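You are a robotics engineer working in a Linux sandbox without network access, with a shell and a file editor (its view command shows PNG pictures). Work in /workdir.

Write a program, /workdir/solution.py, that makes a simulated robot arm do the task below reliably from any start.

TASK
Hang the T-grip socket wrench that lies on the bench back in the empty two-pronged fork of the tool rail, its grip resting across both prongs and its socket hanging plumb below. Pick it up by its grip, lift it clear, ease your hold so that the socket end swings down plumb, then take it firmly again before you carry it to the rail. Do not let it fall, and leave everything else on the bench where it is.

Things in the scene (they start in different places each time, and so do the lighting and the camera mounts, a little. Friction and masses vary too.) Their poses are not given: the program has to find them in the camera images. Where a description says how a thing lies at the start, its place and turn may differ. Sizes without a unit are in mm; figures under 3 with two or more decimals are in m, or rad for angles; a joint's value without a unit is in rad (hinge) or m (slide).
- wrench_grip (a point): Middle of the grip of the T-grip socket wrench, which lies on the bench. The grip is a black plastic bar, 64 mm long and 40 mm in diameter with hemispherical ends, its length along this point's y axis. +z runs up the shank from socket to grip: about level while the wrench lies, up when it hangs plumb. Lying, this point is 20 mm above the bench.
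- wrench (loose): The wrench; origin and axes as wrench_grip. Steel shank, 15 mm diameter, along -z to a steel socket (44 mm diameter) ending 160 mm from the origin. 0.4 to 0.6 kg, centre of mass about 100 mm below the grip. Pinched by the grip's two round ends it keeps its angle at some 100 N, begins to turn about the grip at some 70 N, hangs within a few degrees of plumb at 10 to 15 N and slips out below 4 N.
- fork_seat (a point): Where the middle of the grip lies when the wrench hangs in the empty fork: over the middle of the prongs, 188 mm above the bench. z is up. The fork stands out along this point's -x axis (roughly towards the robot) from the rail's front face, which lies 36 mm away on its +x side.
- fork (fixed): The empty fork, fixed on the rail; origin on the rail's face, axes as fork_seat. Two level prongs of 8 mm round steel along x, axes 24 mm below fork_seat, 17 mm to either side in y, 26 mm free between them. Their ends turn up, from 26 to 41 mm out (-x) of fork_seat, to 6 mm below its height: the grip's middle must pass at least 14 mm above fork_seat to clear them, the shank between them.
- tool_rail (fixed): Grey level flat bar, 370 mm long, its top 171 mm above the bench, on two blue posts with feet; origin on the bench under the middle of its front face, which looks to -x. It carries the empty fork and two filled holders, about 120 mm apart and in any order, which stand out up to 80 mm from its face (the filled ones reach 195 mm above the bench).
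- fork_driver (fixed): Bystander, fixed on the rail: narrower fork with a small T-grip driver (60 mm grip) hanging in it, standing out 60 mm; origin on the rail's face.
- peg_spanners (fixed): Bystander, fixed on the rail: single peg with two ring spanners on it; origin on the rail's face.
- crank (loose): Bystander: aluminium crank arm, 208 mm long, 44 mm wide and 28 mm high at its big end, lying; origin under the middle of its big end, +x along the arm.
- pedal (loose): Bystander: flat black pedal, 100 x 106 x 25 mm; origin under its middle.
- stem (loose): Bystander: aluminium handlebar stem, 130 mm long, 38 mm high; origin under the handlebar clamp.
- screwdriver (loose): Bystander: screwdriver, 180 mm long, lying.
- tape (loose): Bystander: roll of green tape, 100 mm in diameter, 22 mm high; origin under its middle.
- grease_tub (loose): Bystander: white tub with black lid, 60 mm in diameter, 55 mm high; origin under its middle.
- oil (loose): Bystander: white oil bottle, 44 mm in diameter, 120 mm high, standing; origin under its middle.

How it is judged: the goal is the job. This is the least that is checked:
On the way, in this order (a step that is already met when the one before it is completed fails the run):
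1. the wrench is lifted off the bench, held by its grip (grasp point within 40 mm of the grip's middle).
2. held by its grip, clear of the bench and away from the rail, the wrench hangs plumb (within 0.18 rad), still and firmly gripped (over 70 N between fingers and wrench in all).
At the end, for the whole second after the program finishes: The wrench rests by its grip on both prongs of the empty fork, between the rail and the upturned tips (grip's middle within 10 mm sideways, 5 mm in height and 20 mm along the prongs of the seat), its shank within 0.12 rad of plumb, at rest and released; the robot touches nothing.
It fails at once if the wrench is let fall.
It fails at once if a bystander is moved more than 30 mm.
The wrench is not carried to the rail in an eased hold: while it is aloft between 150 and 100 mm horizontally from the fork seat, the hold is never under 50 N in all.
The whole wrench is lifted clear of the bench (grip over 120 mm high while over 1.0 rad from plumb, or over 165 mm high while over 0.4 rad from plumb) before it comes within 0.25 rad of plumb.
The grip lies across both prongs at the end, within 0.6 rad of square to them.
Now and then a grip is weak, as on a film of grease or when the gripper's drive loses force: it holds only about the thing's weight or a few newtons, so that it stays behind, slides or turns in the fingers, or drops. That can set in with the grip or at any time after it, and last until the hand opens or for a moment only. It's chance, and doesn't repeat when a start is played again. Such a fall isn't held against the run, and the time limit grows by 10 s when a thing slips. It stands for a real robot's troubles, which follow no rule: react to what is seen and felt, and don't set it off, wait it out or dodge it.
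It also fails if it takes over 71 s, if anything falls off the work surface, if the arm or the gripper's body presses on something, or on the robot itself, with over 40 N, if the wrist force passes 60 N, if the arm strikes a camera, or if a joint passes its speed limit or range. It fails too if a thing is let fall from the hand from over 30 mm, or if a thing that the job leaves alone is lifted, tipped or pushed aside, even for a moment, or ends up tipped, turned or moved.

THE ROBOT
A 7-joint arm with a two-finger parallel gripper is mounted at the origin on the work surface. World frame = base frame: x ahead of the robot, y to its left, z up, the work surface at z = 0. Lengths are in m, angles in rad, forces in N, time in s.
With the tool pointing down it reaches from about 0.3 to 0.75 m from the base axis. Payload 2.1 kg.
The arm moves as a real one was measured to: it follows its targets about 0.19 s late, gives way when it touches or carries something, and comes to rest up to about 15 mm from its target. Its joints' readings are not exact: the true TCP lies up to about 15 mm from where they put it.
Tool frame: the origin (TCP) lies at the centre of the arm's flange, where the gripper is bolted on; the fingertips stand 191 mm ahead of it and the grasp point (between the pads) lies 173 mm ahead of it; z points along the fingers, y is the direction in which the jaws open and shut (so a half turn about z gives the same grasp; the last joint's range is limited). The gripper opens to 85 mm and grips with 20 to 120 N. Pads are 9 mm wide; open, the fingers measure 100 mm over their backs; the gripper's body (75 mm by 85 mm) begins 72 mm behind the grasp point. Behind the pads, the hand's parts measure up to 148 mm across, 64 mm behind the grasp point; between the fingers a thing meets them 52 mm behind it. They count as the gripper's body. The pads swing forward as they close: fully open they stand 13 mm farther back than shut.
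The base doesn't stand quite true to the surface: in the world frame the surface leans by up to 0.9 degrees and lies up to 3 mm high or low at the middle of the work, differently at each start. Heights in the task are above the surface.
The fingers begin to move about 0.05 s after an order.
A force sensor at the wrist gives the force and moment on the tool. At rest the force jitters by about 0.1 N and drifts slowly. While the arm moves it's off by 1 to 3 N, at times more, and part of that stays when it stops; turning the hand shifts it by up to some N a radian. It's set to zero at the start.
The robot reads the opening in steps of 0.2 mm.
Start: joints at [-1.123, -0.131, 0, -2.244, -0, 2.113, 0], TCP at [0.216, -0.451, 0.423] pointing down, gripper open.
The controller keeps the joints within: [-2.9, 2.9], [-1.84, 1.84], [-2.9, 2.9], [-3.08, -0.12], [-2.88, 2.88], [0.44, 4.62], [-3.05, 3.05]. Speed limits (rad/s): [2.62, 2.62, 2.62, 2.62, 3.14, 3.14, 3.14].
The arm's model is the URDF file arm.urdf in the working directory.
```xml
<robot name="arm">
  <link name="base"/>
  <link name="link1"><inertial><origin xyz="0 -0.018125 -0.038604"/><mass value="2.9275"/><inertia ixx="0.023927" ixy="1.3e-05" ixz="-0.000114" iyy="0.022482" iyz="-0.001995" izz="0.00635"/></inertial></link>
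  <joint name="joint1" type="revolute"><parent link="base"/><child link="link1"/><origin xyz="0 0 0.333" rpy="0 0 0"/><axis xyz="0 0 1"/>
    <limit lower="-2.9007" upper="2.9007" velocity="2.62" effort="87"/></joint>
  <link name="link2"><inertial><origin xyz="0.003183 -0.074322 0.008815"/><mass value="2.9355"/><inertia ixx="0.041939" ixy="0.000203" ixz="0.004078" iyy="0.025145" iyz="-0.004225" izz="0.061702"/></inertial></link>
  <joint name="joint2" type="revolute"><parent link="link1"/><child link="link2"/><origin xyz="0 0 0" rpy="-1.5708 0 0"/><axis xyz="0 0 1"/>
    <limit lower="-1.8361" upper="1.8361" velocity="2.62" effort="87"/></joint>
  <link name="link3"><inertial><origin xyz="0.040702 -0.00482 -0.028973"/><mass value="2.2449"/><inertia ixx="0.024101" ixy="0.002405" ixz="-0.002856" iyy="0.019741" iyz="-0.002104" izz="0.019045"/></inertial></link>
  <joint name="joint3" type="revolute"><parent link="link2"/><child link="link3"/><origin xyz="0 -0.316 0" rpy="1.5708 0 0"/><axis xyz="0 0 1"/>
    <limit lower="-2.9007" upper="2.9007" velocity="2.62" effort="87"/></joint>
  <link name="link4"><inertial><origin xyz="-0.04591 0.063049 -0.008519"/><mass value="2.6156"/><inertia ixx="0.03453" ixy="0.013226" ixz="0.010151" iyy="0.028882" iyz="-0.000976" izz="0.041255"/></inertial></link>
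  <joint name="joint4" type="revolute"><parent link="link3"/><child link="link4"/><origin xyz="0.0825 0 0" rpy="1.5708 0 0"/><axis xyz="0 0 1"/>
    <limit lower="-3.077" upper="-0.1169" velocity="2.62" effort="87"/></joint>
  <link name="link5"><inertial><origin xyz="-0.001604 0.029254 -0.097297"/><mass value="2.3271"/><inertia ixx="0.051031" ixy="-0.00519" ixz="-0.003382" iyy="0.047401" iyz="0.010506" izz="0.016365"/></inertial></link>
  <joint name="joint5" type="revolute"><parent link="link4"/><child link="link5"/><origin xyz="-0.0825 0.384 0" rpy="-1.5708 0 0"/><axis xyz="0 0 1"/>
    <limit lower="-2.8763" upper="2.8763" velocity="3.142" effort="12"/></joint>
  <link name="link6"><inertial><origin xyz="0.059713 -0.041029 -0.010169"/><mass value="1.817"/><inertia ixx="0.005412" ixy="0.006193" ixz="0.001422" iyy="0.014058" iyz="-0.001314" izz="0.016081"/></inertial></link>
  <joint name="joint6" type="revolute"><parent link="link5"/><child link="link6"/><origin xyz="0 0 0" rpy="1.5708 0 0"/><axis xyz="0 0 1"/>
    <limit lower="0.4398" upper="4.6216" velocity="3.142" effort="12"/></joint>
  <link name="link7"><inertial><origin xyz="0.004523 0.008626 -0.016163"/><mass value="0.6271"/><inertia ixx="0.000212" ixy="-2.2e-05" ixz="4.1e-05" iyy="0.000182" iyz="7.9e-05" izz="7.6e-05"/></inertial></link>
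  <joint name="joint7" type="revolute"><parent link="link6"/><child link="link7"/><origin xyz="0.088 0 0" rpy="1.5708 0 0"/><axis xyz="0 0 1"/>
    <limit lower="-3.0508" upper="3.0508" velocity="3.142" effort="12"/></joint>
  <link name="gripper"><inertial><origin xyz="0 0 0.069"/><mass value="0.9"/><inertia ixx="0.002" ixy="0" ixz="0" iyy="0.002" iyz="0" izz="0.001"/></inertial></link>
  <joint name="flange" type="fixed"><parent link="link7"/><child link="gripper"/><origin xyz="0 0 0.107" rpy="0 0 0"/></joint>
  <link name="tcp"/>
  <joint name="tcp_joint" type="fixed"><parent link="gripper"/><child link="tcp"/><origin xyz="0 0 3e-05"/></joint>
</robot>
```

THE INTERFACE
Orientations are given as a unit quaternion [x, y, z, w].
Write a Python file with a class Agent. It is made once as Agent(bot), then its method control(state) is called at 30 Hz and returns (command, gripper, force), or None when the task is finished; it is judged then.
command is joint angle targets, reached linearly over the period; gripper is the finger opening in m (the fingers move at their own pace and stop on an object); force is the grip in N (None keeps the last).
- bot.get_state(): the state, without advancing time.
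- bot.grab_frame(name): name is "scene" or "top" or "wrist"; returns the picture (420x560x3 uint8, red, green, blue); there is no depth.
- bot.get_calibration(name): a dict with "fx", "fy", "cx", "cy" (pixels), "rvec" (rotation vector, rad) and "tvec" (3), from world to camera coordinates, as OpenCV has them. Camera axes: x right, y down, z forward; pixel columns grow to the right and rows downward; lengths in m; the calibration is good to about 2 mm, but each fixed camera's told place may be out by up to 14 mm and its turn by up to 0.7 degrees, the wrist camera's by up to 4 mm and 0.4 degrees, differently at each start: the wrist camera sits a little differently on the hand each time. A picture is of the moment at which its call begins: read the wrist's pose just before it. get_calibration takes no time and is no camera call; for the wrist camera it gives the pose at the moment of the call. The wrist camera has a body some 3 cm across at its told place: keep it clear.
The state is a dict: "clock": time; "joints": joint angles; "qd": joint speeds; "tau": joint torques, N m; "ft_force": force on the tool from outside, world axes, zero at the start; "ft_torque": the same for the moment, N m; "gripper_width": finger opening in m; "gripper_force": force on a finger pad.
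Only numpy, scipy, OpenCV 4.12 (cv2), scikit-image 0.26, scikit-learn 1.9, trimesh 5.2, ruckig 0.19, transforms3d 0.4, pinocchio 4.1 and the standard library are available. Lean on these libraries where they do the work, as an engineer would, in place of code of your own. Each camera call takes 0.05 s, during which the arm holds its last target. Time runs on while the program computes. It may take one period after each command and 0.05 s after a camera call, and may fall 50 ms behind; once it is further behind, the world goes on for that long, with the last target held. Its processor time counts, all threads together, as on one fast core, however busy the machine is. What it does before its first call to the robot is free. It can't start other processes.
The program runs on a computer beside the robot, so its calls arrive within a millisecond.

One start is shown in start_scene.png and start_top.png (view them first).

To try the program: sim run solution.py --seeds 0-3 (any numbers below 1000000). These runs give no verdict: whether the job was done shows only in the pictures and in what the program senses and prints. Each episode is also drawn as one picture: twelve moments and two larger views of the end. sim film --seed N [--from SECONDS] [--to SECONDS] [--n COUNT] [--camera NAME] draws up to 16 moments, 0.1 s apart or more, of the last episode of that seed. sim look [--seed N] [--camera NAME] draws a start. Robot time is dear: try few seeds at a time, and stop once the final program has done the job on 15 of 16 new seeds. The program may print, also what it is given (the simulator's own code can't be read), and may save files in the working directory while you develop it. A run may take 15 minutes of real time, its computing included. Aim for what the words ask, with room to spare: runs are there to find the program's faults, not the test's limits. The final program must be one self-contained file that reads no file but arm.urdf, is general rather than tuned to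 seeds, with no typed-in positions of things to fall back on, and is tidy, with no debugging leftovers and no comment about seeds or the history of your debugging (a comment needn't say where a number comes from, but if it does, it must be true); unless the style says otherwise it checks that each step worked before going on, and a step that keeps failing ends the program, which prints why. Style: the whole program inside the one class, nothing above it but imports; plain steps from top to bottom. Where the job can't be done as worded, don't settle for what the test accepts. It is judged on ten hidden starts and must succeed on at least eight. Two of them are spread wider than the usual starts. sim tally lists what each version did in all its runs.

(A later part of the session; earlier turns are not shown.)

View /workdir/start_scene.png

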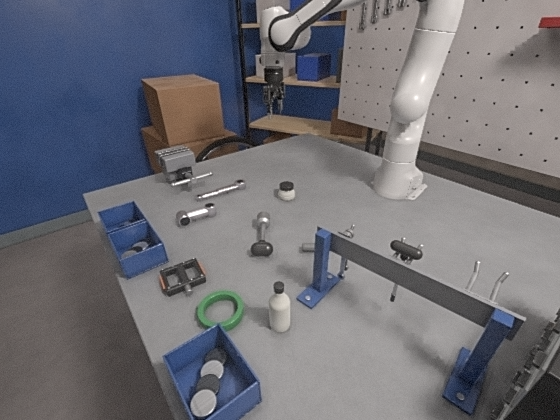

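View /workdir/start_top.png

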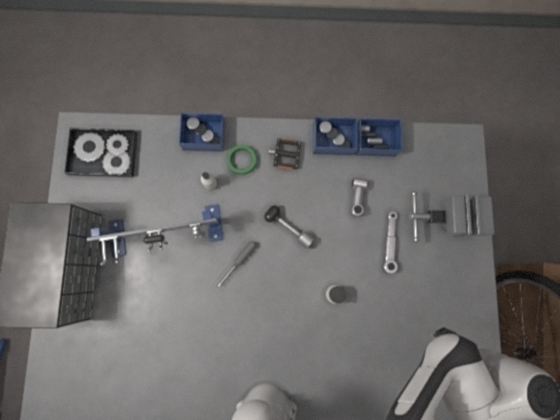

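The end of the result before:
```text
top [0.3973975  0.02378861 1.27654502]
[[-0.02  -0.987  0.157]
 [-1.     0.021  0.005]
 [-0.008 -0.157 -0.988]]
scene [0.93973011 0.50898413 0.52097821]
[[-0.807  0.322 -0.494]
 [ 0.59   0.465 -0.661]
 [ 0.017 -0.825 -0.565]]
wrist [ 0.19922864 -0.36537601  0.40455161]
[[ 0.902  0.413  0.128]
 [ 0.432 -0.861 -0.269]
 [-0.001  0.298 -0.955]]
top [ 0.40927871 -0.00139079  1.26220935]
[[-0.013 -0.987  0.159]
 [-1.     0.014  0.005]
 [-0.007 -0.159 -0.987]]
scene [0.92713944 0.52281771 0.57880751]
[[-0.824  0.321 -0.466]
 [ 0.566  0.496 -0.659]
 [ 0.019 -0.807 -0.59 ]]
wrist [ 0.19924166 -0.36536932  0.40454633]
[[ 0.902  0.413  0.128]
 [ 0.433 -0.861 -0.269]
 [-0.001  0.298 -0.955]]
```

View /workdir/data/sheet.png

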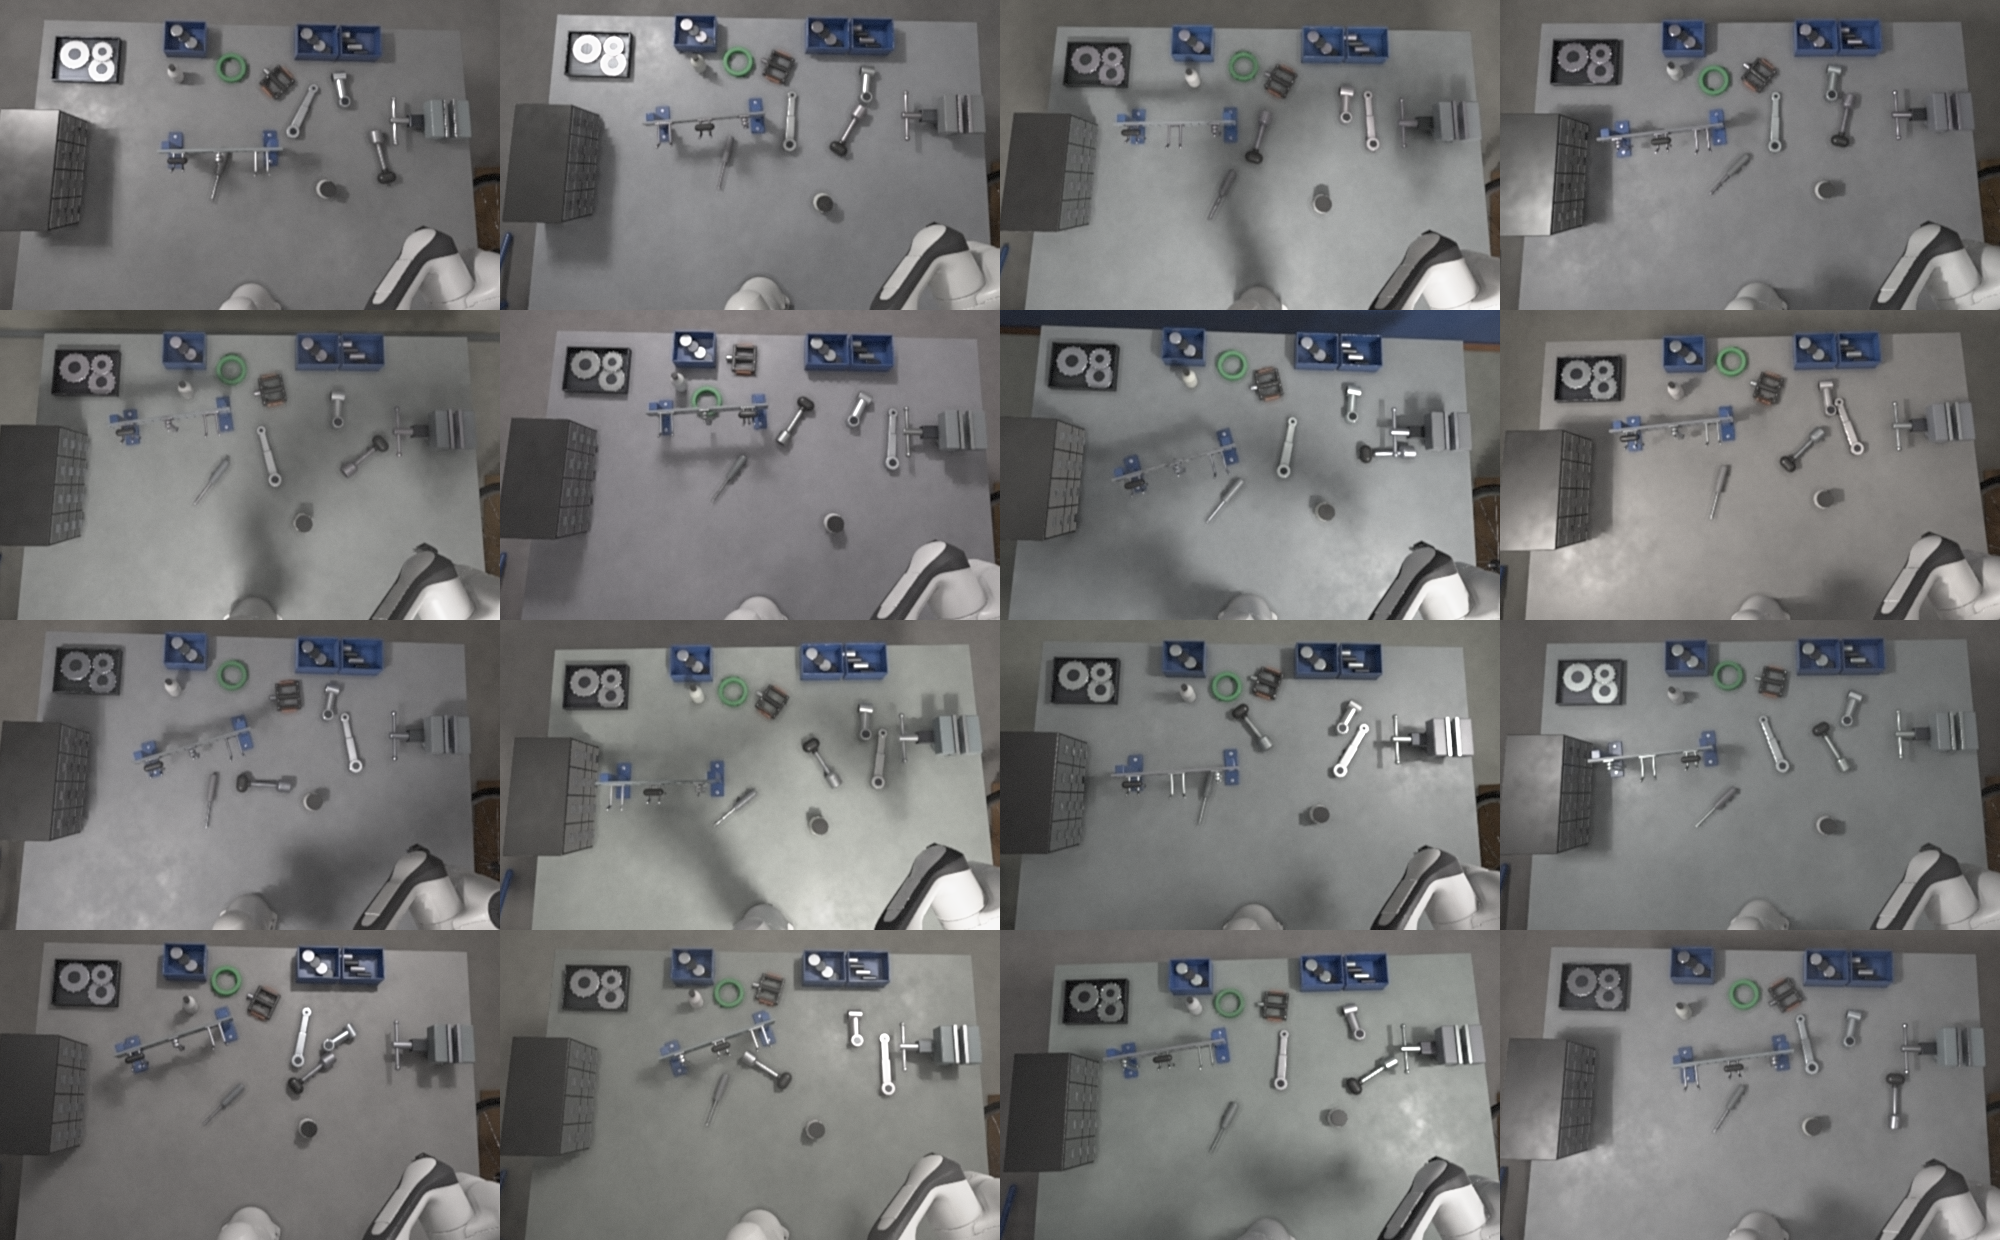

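```bash
cd /workdir; for s in $(seq 18 49); do sim look --seed $s --camera top >/dev/null; done; ls pics | wc -l
python -c "
import cv2,numpy as np
ims=[cv2.resize(cv2.imread(f'pics/look_{i}.png')[130:330,70:450],None,fx=2.6,fy=2.6,interpolation=cv2.INTER_CUBIC) for i in [6,10,13,18,17,8]]
cv2.imwrite('data/sheet.png',np.vstack([np.hstack(ims[i:i+2]) for i in range(0,6,2)]))
"
```

View /workdir/data/sheet.png

```text
51
```

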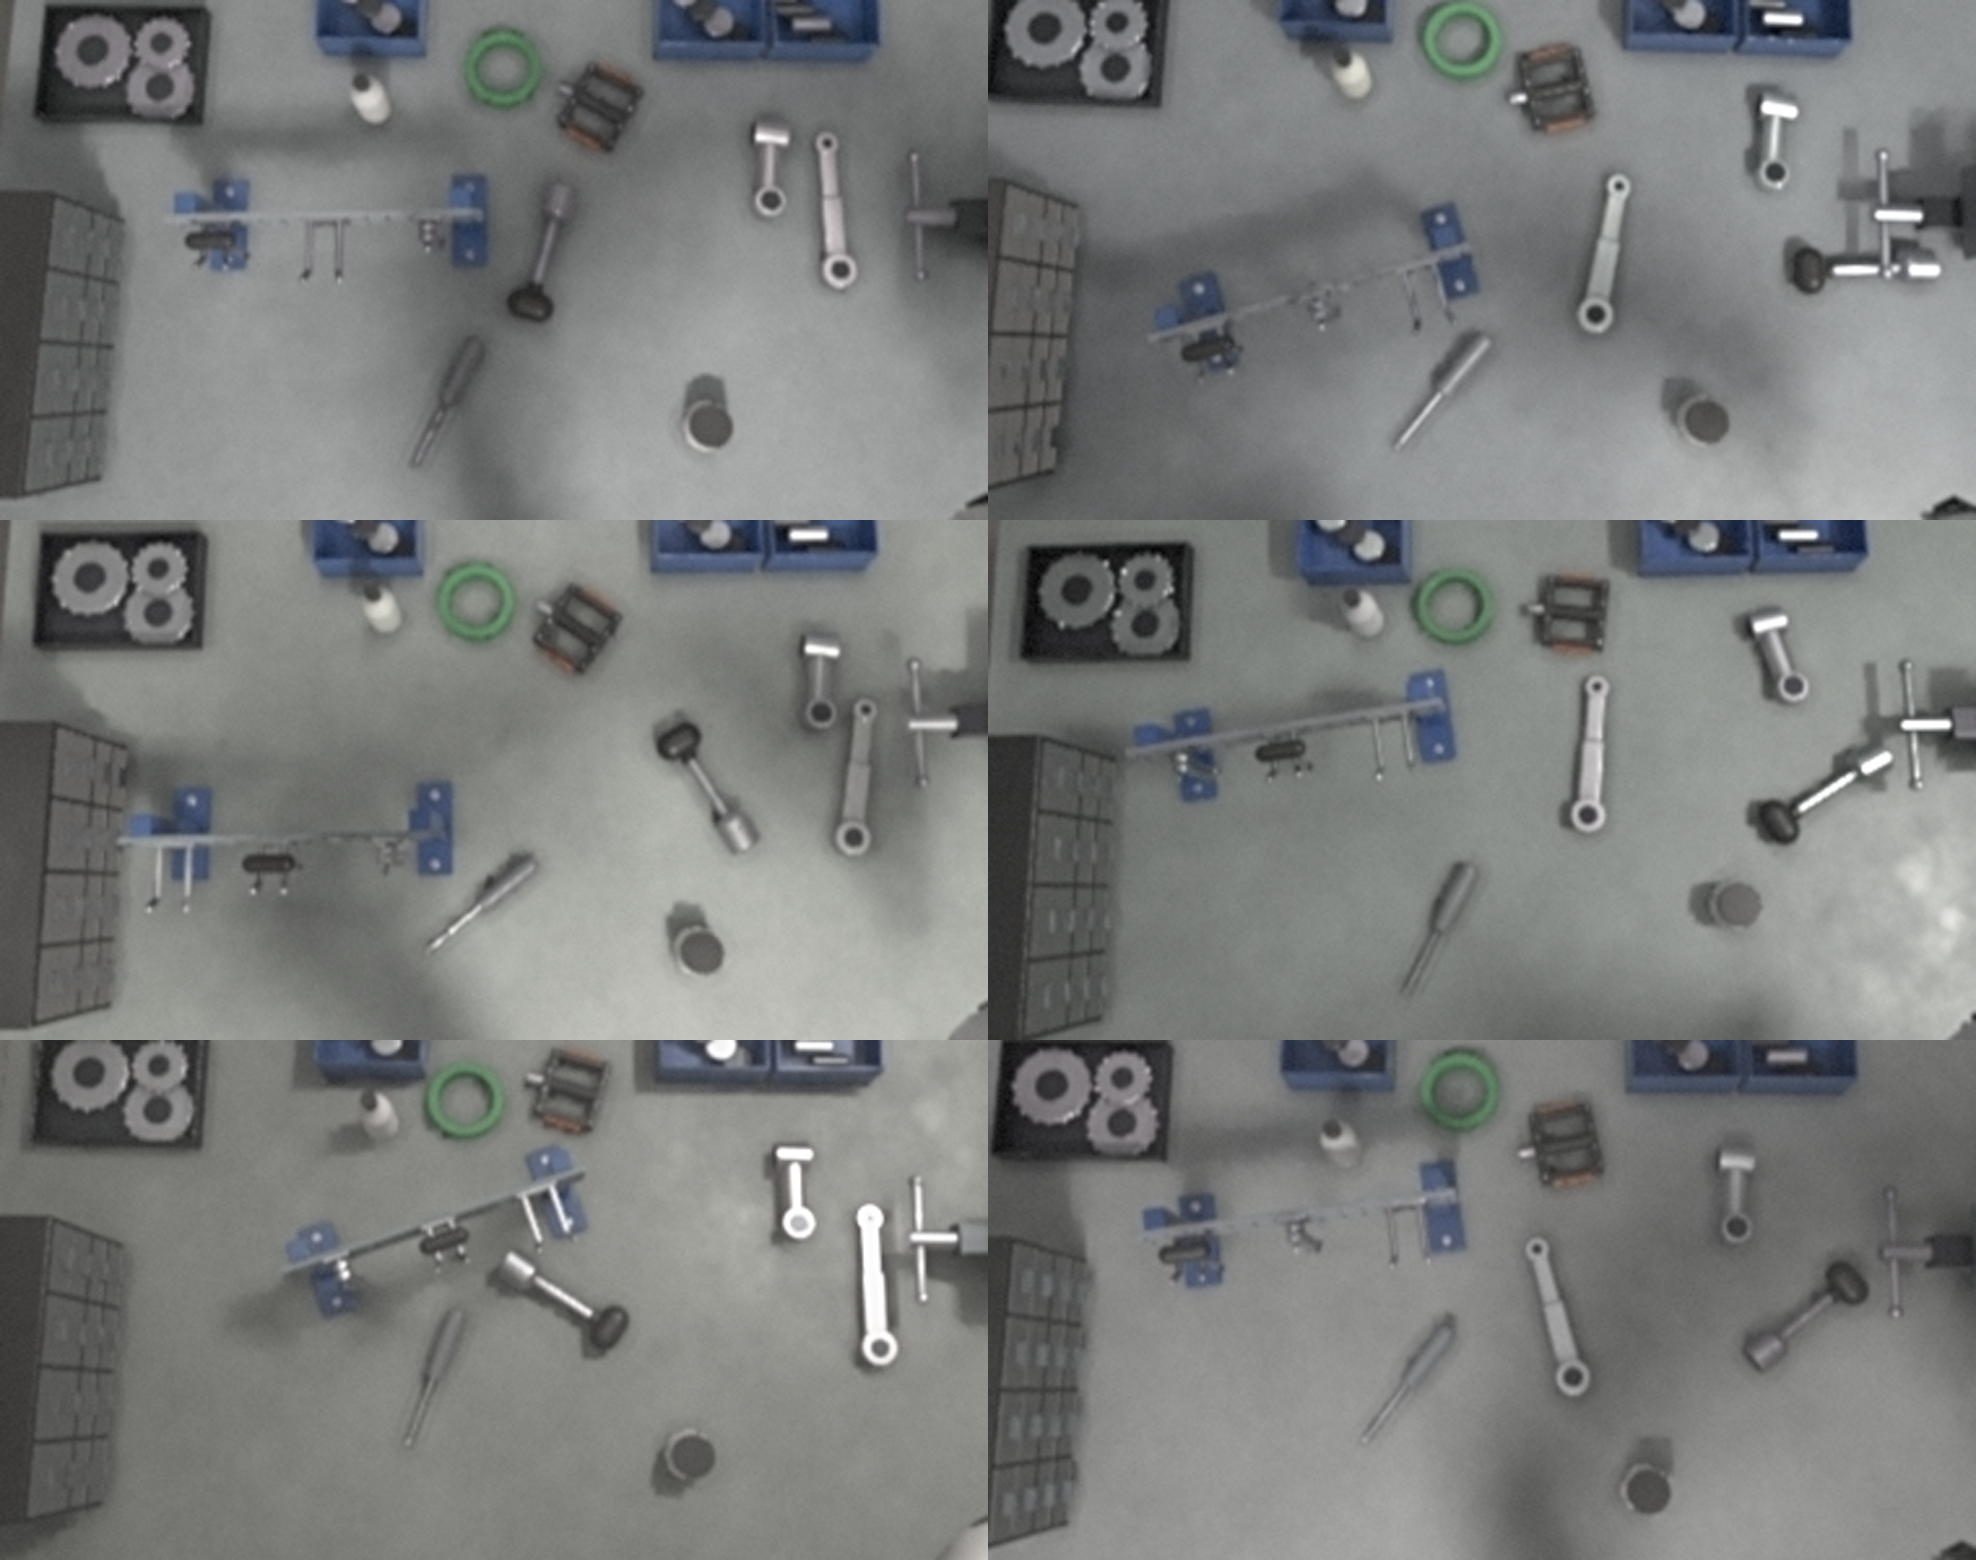

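```bash
cd /workdir; cat > dev/top.py <<'E'
import numpy as np, cv2, pickle, glob
from scipy import ndimage
def view(cal,img):
    R=cv2.Rodrigues(np.asarray(cal['rvec'],float))[0]
    K=np.array([[cal['fx'],0,cal['cx']],[0,cal['fy'],cal['cy']],[0,0,1]])
    return dict(img=img,P=K@np.c_[R,cal['tvec']],eye=-R.T@cal['tvec'])
def plan(v,img,z,org,shape,res):
    A=np.array([[0,res,org[0]],[res,0,org[1]],[0,0,z],[0,0,1]])
    return cv2.warpPerspective(img,v['P']@A,shape[::-1],flags=cv2.INTER_LINEAR|cv2.WARP_INVERSE_MAP,borderMode=cv2.BORDER_REPLICATE)
def wrench(v):
    res=.0025; org=np.array([.1,-.7]); shape=(320,560)
    g=plan(v,cv2.cvtColor(v['img'],cv2.COLOR_RGB2GRAY).astype(np.float32),.02,org,shape,res)
    L=np.log(g+5)
    bg=np.log(cv2.medianBlur(g.astype(np.uint8),51)+5.)
    dark=cv2.GaussianBlur(bg-L,(0,0),4)
    pk=np.argwhere((dark==ndimage.maximum_filter(dark,9))&(dark>.2))
    gx=ndimage.gaussian_filter(L,.8,order=(1,0));gy=ndimage.gaussian_filter(L,.8,order=(0,1))
    a=np.linspace(-1.2,1.2,7)
    cap=np.c_[np.sin(a),np.cos(a)]
    gn=np.r_[cap,-cap,[[-1,0]]*1]; gp=np.r_[cap*.02+[0,.012],-cap*.02-[0,.012],[[-.02,0]]]
    def rod(x0,x1,r,n):
        x=np.linspace(x0,x1,n); return np.r_[np.c_[x,x*0+r],np.c_[x,x*0-r]], np.r_[[[0,1]]*n,[[0,-1]]*n]
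    parts=[(gp,gn),rod(.028,.105,.0075,7),rod(.122,.155,.022,4),(np.c_[[.16]*3,[-.012,0,.012]],np.array([[1,0]]*3))]
    th=np.arange(0,2*np.pi,.06); off=np.mgrid[-2:3,-2:3].reshape(2,-1).T*1.2
    out=[]
    for p in pk:
        sc=[]
        for i,(P,N) in enumerate(parts):
            P=(P[:,0]+1j*P[:,1])[None]*np.exp(1j*th)[:,None]/res; N=(N[:,0]+1j*N[:,1])[None]*np.exp(1j*th)[:,None]
            Q=P[None]+((p+off)@[1,1j])[:,None,None]
            r=np.clip(np.rint(Q.real).astype(int),0,shape[0]-1);c=np.clip(np.rint(Q.imag).astype(int),0,shape[1]-1)
            G=(gx[r,c]+1j*gy[r,c])*N.conj()
            if i==0: e=np.clip((G.real-abs(G.imag))/.15,-1,1)
            else: e=np.clip((abs(G.real)-2*abs(G.imag))/.04,-1,1)
            sc.append(e.mean(-1))
        s=.4*sc[0]+.3*sc[1]+.2*sc[2]+.1*sc[3]
        i,j=np.unravel_index(s.argmax(),s.shape)
        out.append((s.max(),*(org+(p+off[i])*res),th[j],dark[tuple(p)]))
    return sorted(out,reverse=True)
def pr(v,p):
    h=v['P']@np.r_[p,1];return tuple((h[:2]/h[2]).round().astype(int).tolist())
if __name__=='__main__':
    import time
    d=pickle.load(open(sorted(glob.glob('data/p0*'))[0],'rb'))
    ims=[]
    for i in range(2,52):
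        im=d['top'][1] if i==2 else cv2.imread(f'pics/look_{1 if i==3 else i}.png')[...,::-1].copy()
        v=view(d['top'][0],im);t=time.time();o=wrench(v)
        print(i-2,np.round(o[0],3),np.round(o[1],2),len(o),round(time.time()-t,2))
        s,x,y,th,_=o[0]
        cv2.line(im,pr(v,[x,y,.02]),pr(v,[x+.16*np.cos(th),y+.16*np.sin(th),.02]),(255,0,0),1)
        ims.append(im[130:330,70:470,::-1])
    cv2.imwrite('data/sheet.png',np.vstack([np.hstack(ims[i:i+5]) for i in range(0,50,5)]))
E
python dev/top.py
```

View /workdir/data/sheet.png

```text
0 [ 0.57   0.467 -0.404  2.58   0.517] [0.43 0.72 0.49 0.06 0.6 ] 43 0.13
1 [ 0.57   0.467 -0.404  2.58   0.517] [0.43 0.72 0.49 0.06 0.6 ] 43 0.11
2 [ 0.581  0.393 -0.409  0.24   0.628] [0.42 0.62 0.67 2.76 0.65] 54 0.14
3 [0.408 0.89  0.294 6.18  0.632] [ 0.4   0.49 -0.26  5.58  0.76] 53 0.13
4 [0.388 0.474 0.028 5.94  0.597] [0.32 0.87 0.47 1.62 0.77] 43 0.11
5 [ 0.503  0.519 -0.264  5.94   0.707] [0.39 0.74 0.5  0.   0.84] 56 0.14
6 [0.425 0.886 0.704 1.38  0.656] [0.37 0.88 0.6  1.56 0.59] 40 0.1
7 [ 0.461  0.895 -0.269  0.     0.521] [0.42 0.9  0.66 4.74 1.29] 53 0.13
8 [ 0.483  0.506 -0.341  4.68   0.775] [ 0.43  0.38 -0.7   4.62  0.56] 53 0.14
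9 [ 0.536  0.479 -0.089  5.52   0.735] [ 0.37  0.86 -0.14  0.12  0.48] 50 0.13
10 [0.509 0.457 0.052 4.68  0.653] [0.38 0.9  0.49 0.   0.57] 46 0.12
11 [ 0.481  0.569 -0.158  3.72   0.649] [0.42 0.85 0.29 0.12 0.48] 53 0.13
12 [0.479 0.895 0.704 1.44  0.247] [ 0.42  0.9  -0.25  0.    0.43] 56 0.15
13 [ 0.617  0.625 -0.204  3.6    0.606] [0.45 0.89 0.58 1.38 0.47] 48 0.13
14 [ 0.469  0.468 -0.108  5.34   0.807] [ 0.37  0.09 -0.47  5.22  0.61] 62 0.16
15 [ 0.495  0.48  -0.057  0.96   0.584] [ 0.4   0.9  -0.44  0.06  0.69] 51 0.14
16 [ 0.497  0.486 -0.038  6.12   0.258] [ 0.43  0.9  -0.43  0.06  0.73] 56 0.14
17 [0.522 0.774 0.701 0.12  0.614] [ 0.46  0.49 -0.45  3.18  0.56] 43 0.11
18 [ 0.447  0.562 -0.294  5.28   0.561] [0.38 0.78 0.67 0.   0.87] 44 0.15
19 [ 0.548  0.468 -0.451  2.76   0.915] [ 0.37  0.9  -0.25  0.    0.53] 44 0.14
20 [ 0.421  0.487 -0.161  4.32   0.462] [ 0.38  0.1  -0.46  3.18  0.77] 46 0.15
21 [ 0.516  0.456 -0.13   2.22   0.699] [0.37 0.7  0.53 1.5  0.58] 52 0.15
22 [0.522 0.87  0.696 3.06  1.009] [ 0.4   0.48 -0.36  5.76  0.66] 49 0.13
23 [0.421 0.898 0.701 0.    0.403] [0.37 0.78 0.69 1.62 0.38] 55 0.14
24 [ 0.51   0.56  -0.366  0.96   0.619] [ 0.4   0.49 -0.65  5.94  0.28] 51 0.16
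25 [ 0.429  0.436 -0.294  4.74   0.611] [ 0.42  0.88 -0.41  0.06  0.66] 50 0.15
26 [0.522 0.576 0.038 0.36  0.613] [0.46 0.78 0.7  0.   0.53] 40 0.12
27 [ 0.418  0.624 -0.282  4.2    0.776] [ 0.37  0.09 -0.47  3.06  0.53] 49 0.15
28 [ 0.441  0.492 -0.646  6.06   0.311] [ 0.38  0.09 -0.51  2.76  0.61] 57 0.15
29 [ 0.442  0.556 -0.356  3.78   0.803] [0.42 0.72 0.46 0.18 0.75] 48 0.12
30 [0.385 0.851 0.51  3.18  0.831] [ 0.38  0.89 -0.25  0.06  0.36] 60 0.15
31 [ 0.59   0.599 -0.226  3.54   0.5  ] [0.47 0.88 0.6  1.32 0.66] 47 0.12
32 [0.436 0.881 0.33  6.24  0.703] [ 0.37  0.87 -0.25  0.    0.27] 51 0.13
33 [ 0.556  0.574 -0.338  1.08   0.702] [0.35 0.9  0.31 0.   0.58] 48 0.12
34 [0.415 0.892 0.689 0.36  0.268] [ 0.35  0.49 -0.61  6.12  0.27] 51 0.13
35 [ 0.359  0.898 -0.134  0.     0.204] [ 0.34  0.5  -0.31  6.    0.52] 33 0.09
36 [ 0.427  0.437 -0.035  4.56   0.588] [0.4  0.74 0.53 1.5  0.65] 48 0.13
37 [0.521 0.856 0.689 2.82  1.181] [0.34 0.86 0.3  0.12 0.75] 51 0.13
38 [ 0.445  0.863 -0.443  0.06   0.769] [ 0.42  0.52 -0.65  5.94  0.24] 58 0.15
39 [ 0.489  0.628 -0.094  3.9    0.841] [ 0.4   0.85 -0.41  0.06  0.81] 62 0.16
40 [ 0.687  0.444 -0.294  0.     0.63 ] [0.36 0.85 0.29 0.12 0.69] 49 0.13
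41 [0.429 0.9   0.698 1.08  0.361] [ 0.36  0.39 -0.35  0.12  0.56] 48 0.13
42 [ 0.399  0.094 -0.463  5.22   0.448] [ 0.39  0.39 -0.7   4.56  0.55] 46 0.12
43 [ 0.502  0.532 -0.201  4.38   0.654] [ 0.47  0.68 -0.65  3.24  0.22] 48 0.13
44 [ 0.421  0.514 -0.104  4.62   0.792] [ 0.41  0.47 -0.36  6.06  0.39] 47 0.12
45 [ 0.572  0.61  -0.339  3.54   0.622] [0.4  0.88 0.69 2.94 0.68] 44 0.12
46 [ 0.621  0.534 -0.341  0.96   0.732] [ 0.32  0.22 -0.61  2.28  0.79] 39 0.11
47 [0.441 0.896 0.515 1.44  0.695] [0.44 0.89 0.59 1.44 0.7 ] 55 0.15
48 [ 0.642  0.548 -0.391  2.94   0.666] [0.46 0.78 0.7  6.18 1.03] 47 0.17
49 [ 0.538  0.564 -0.389  3.48   0.627] [ 0.41  0.53 -0.64  6.06  0.22] 50 0.19
```

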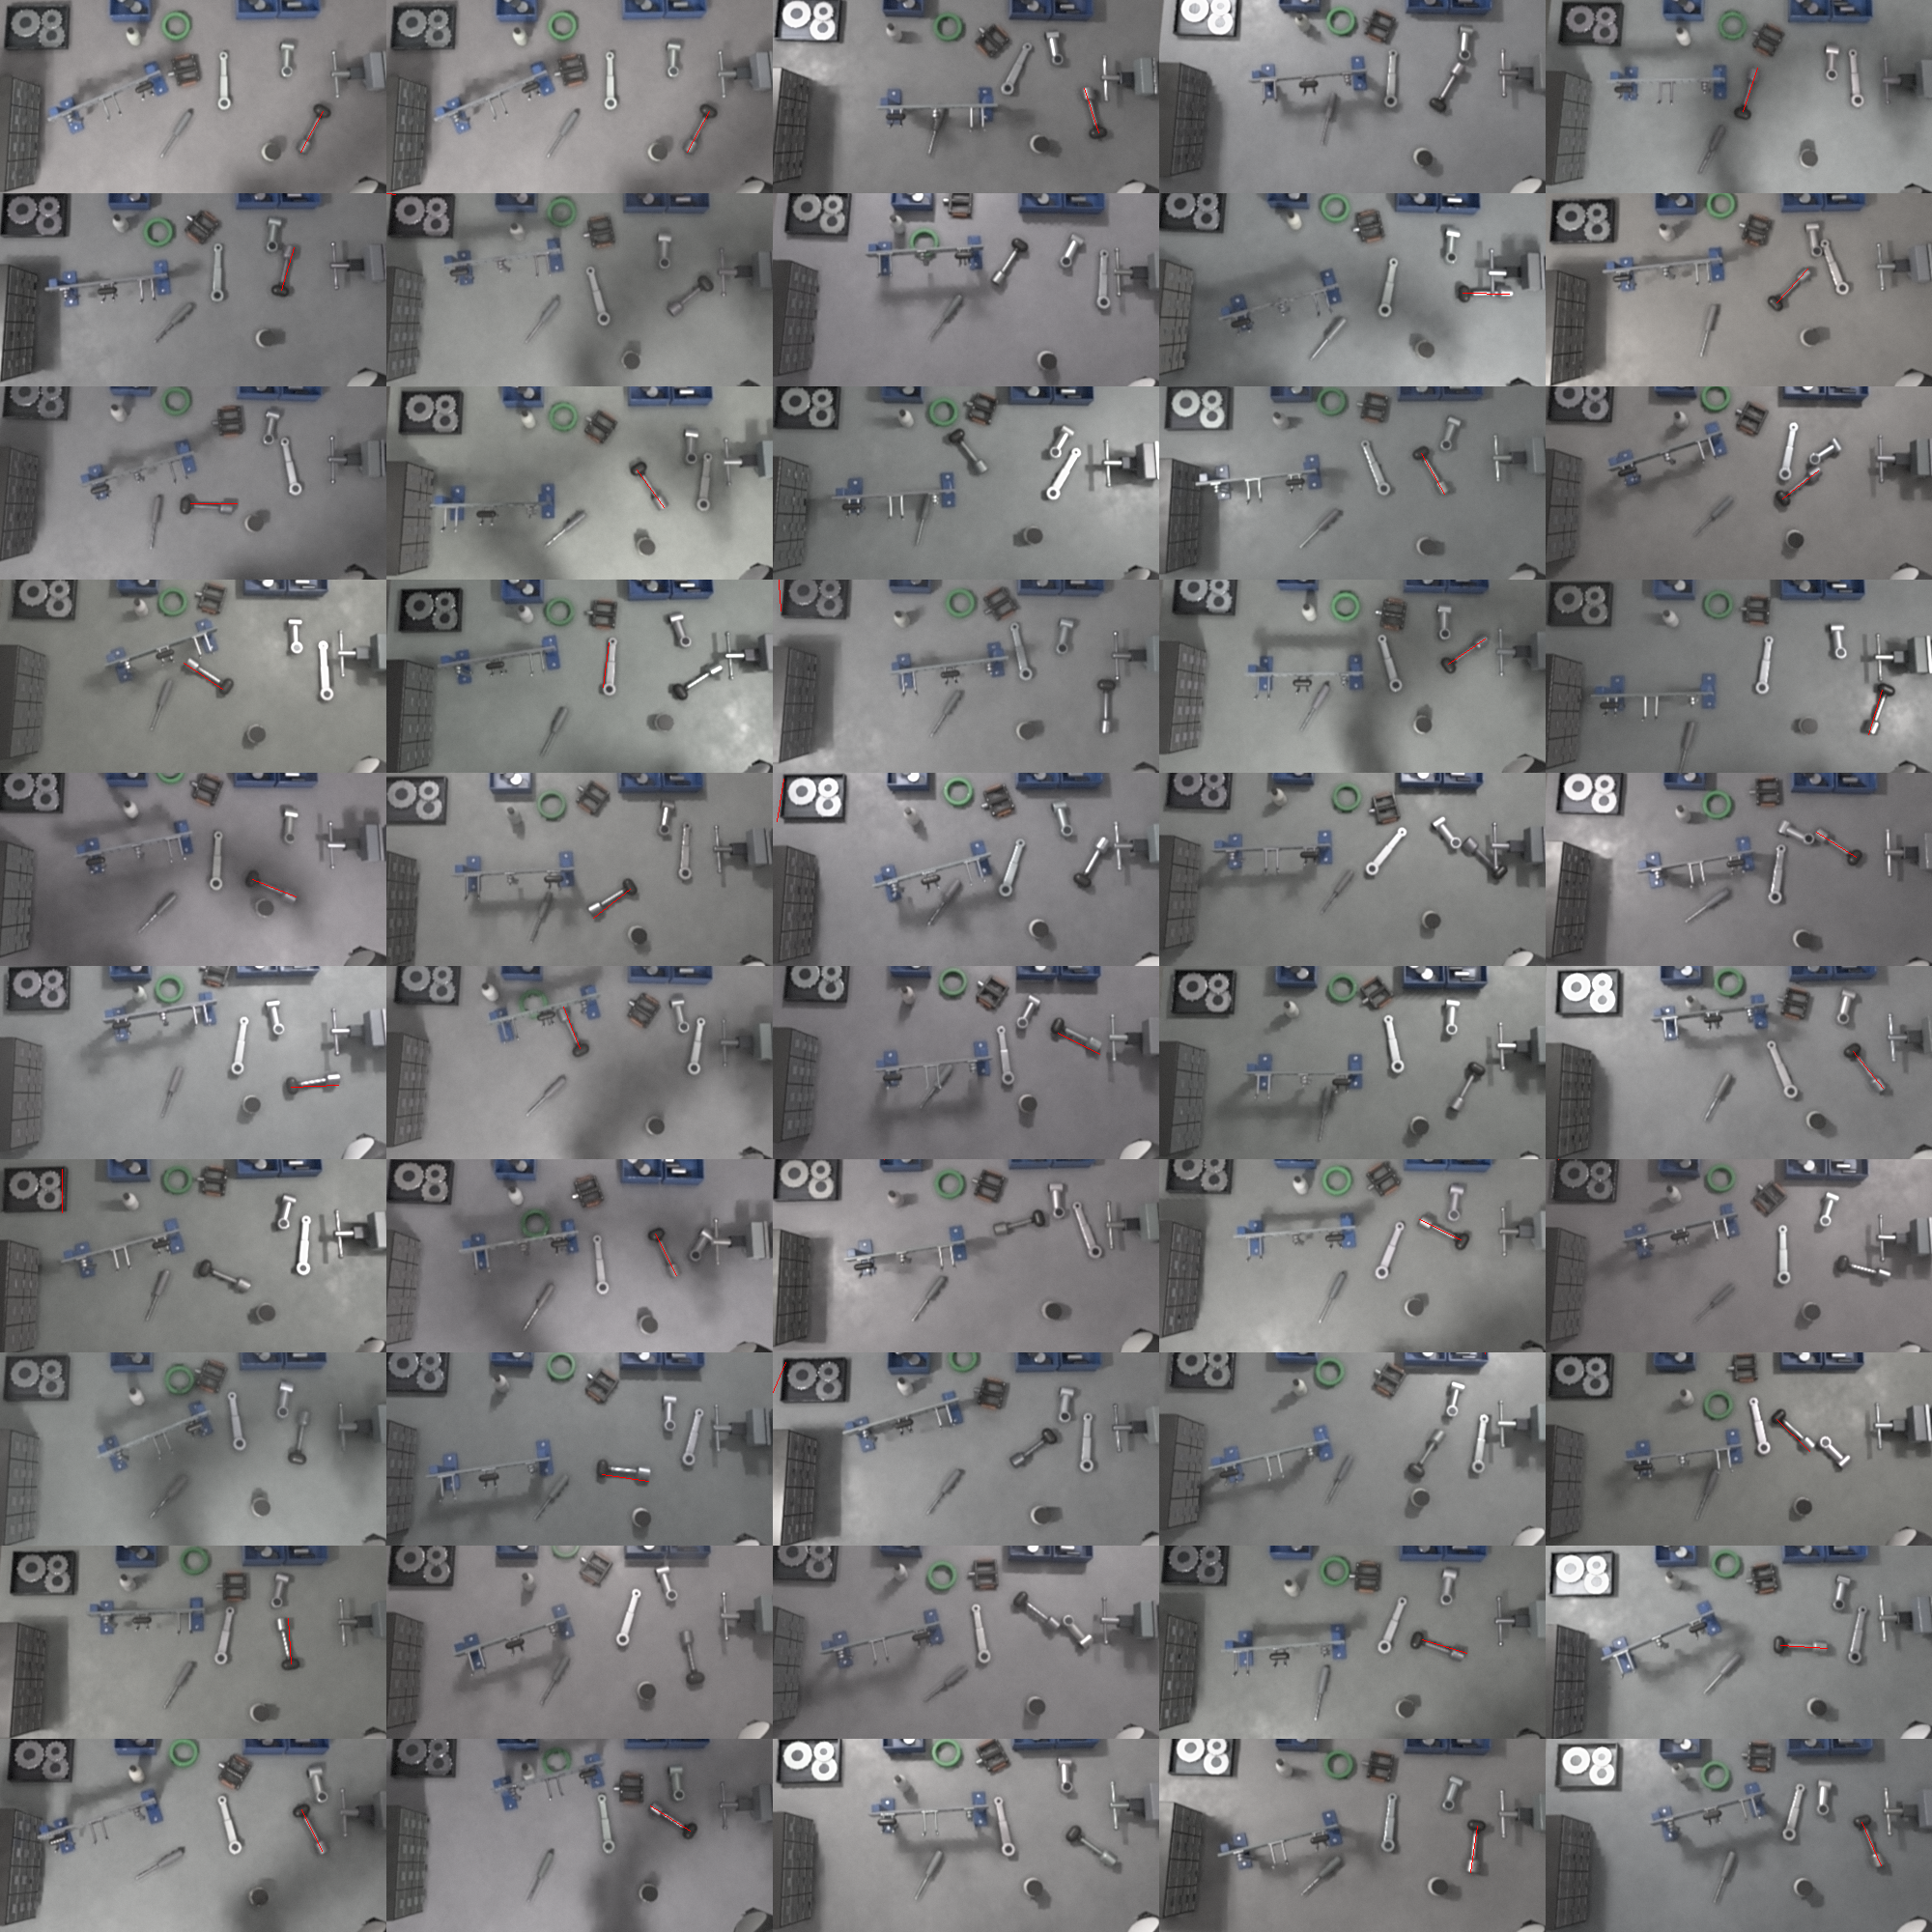

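```bash
cd /workdir; cat > dev/top.py <<'E'
import numpy as np, cv2, pickle, glob
from scipy import ndimage
def view(cal,img):
    R=cv2.Rodrigues(np.asarray(cal['rvec'],float))[0]
    K=np.array([[cal['fx'],0,cal['cx']],[0,cal['fy'],cal['cy']],[0,0,1]])
    return dict(img=img,P=K@np.c_[R,cal['tvec']],eye=-R.T@cal['tvec'])
def plan(v,img,z,org,shape,res):
    A=np.array([[0,res,org[0]],[res,0,org[1]],[0,0,z],[0,0,1]])
    return cv2.warpPerspective(img,v['P']@A,shape[::-1],flags=cv2.INTER_LINEAR|cv2.WARP_INVERSE_MAP,borderMode=cv2.BORDER_REPLICATE)
def grid(xs,ys): return np.add.outer(np.asarray(xs,float),1j*np.asarray(ys,float)).ravel()
def wrench(v):
    res=.0025; org=np.array([0,-.9]); shape=(400,720)
    g=plan(v,cv2.cvtColor(v['img'],cv2.COLOR_RGB2GRAY),.02,org,shape,res)
    L=np.log(g+5.,dtype=np.float32)
    D=np.log(cv2.medianBlur(g,51)+5.,dtype=np.float32)-L
    dark=cv2.GaussianBlur(D,(0,0),4)
    pk=np.argwhere((dark==ndimage.maximum_filter(dark,9))&(dark>.25))
    r=np.hypot(*(org+pk*res).T); pk=pk[(r>.25)&(r<.82)]
    edge=np.clip(cv2.GaussianBlur(ndimage.gaussian_gradient_magnitude(L,.8),(0,0),1)/.06,0,1)
    black=np.clip(D/.7,0,1)
    arc=np.exp(1j*np.linspace(0,np.pi,7))
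    def caps(r): return np.r_[r*arc+.012j,-r*arc-.012j]
    cues=[(black,np.r_[caps(.015),caps(.008)],1.),
          (black,caps(.028),-1.),
          (edge,grid(np.linspace(.03,.11,9),[-.006,.006]),.6),
          (edge,grid(np.linspace(.04,.1,7),[-.024,.024]),-.6),
          (edge,np.r_[grid([.125,.14,.155],[-.02,.02]),grid([.159],[-.01,.01])],.5),
          (edge,np.r_[grid([.125,.14,.155],[-.038,.038]),grid([.178],[-.01,.01])],-.5)]
    th=np.arange(0,2*np.pi,.06); off=grid(range(-3,4),range(-3,4))
    out=[]
    for p in pk:
        s=0
        for im,P,w in cues:
            Q=(p@[1,1j]+off)[:,None,None]+np.exp(1j*th)[:,None]*P/res
            s=s+w*im[np.rint(Q.real).astype(int),np.rint(Q.imag).astype(int)].mean(-1)
        i,j=np.unravel_index(s.argmax(),s.shape)
        out.append((s.max(),*(org+(p+[off[i].real,off[i].imag])*res),th[j],dark[tuple(p)]))
    return sorted(out,reverse=True)
def rail(v):
    res=.0025; org=np.array([0,-.9]); shape=(400,720)
    rgb=v['img'].astype(np.float32)
    blue=(rgb[...,2]-rgb[...,0])/(rgb[...,2]+rgb[...,0]+20)
    m=plan(v,blue,.01,org,shape,res)>.16
    m=cv2.morphologyEx(m.astype(np.uint8),cv2.MORPH_CLOSE,np.ones((9,9),np.uint8))
    lab,n=ndimage.label(m)
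    feet=[]
    for i in range(1,n+1):
        p=org+np.argwhere(lab==i)*res
        a=len(p)*res*res
        if .002<a<.009: feet.append((p.mean(0),a))
    return feet
def pr(v,p):
    h=v['P']@np.r_[p,1];return tuple((h[:2]/h[2]).round().astype(int).tolist())
if __name__=='__main__':
    import time
    d=pickle.load(open(sorted(glob.glob('data/p0*'))[0],'rb'))
    ims=[]
    for i in range(2,52):
        im=d['top'][1] if i==2 else cv2.imread(f'pics/look_{1 if i==3 else i}.png')[...,::-1].copy()
        v=view(d['top'][0],im);t=time.time();o=wrench(v);f=rail(v)
        print(i-2,np.round(o[0],3),np.round(o[1][:3],2),len(o),round(time.time()-t,2),[(np.round(p,3).tolist(),round(a*1e4)) for p,a in f], round(np.linalg.norm(f[0][0]-f[1][0]),3) if len(f)>1 else 0)
        s,x,y,th,_=o[0]
        cv2.line(im,pr(v,[x,y,.02]),pr(v,[x+.16*np.cos(th),y+.16*np.sin(th),.02]),(255,0,0),1)
        ims.append(im[130:330,70:470,::-1])
    cv2.imwrite('data/sheet.png',np.vstack([np.hstack(ims[i:i+5]) for i in range(0,50,5)]))
E
python dev/top.py
```

View /workdir/data/sheet.png

```text
0 [ 1.184  0.47  -0.402  2.58   0.52 ] [ 0.86  0.12 -0.5 ] 24 0.15 [([0.078, 0.876], 32), ([0.593, 0.171], 39)] 0.873
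1 [ 1.184  0.47  -0.402  2.58   0.52 ] [ 0.86  0.12 -0.5 ] 24 0.15 [([0.078, 0.876], 32), ([0.593, 0.171], 39)] 0.873
2 [ 1.022  0.395 -0.408  0.12   0.632] [ 0.99  0.17 -0.59] 29 0.21 [([0.511, -0.03], 30)] 0
Traceback (most recent call last):
  File "/workdir/dev/top.py", line 60, in <module>
    v=view(d['top'][0],im);t=time.time();o=wrench(v);f=rail(v)
                                           ~~~~~~^^^
  File "/workdir/dev/top.py", line 35, in wrench
    s=s+w*im[np.rint(Q.real).astype(int),np.rint(Q.imag).astype(int)].mean(-1)
          ~~^^^^^^^^^^^^^^^^^^^^^^^^^^^^^^^^^^^^^^^^^^^^^^^^^^^^^^^^^
IndexError: index 400 is out of bounds for axis 0 with size 400
```

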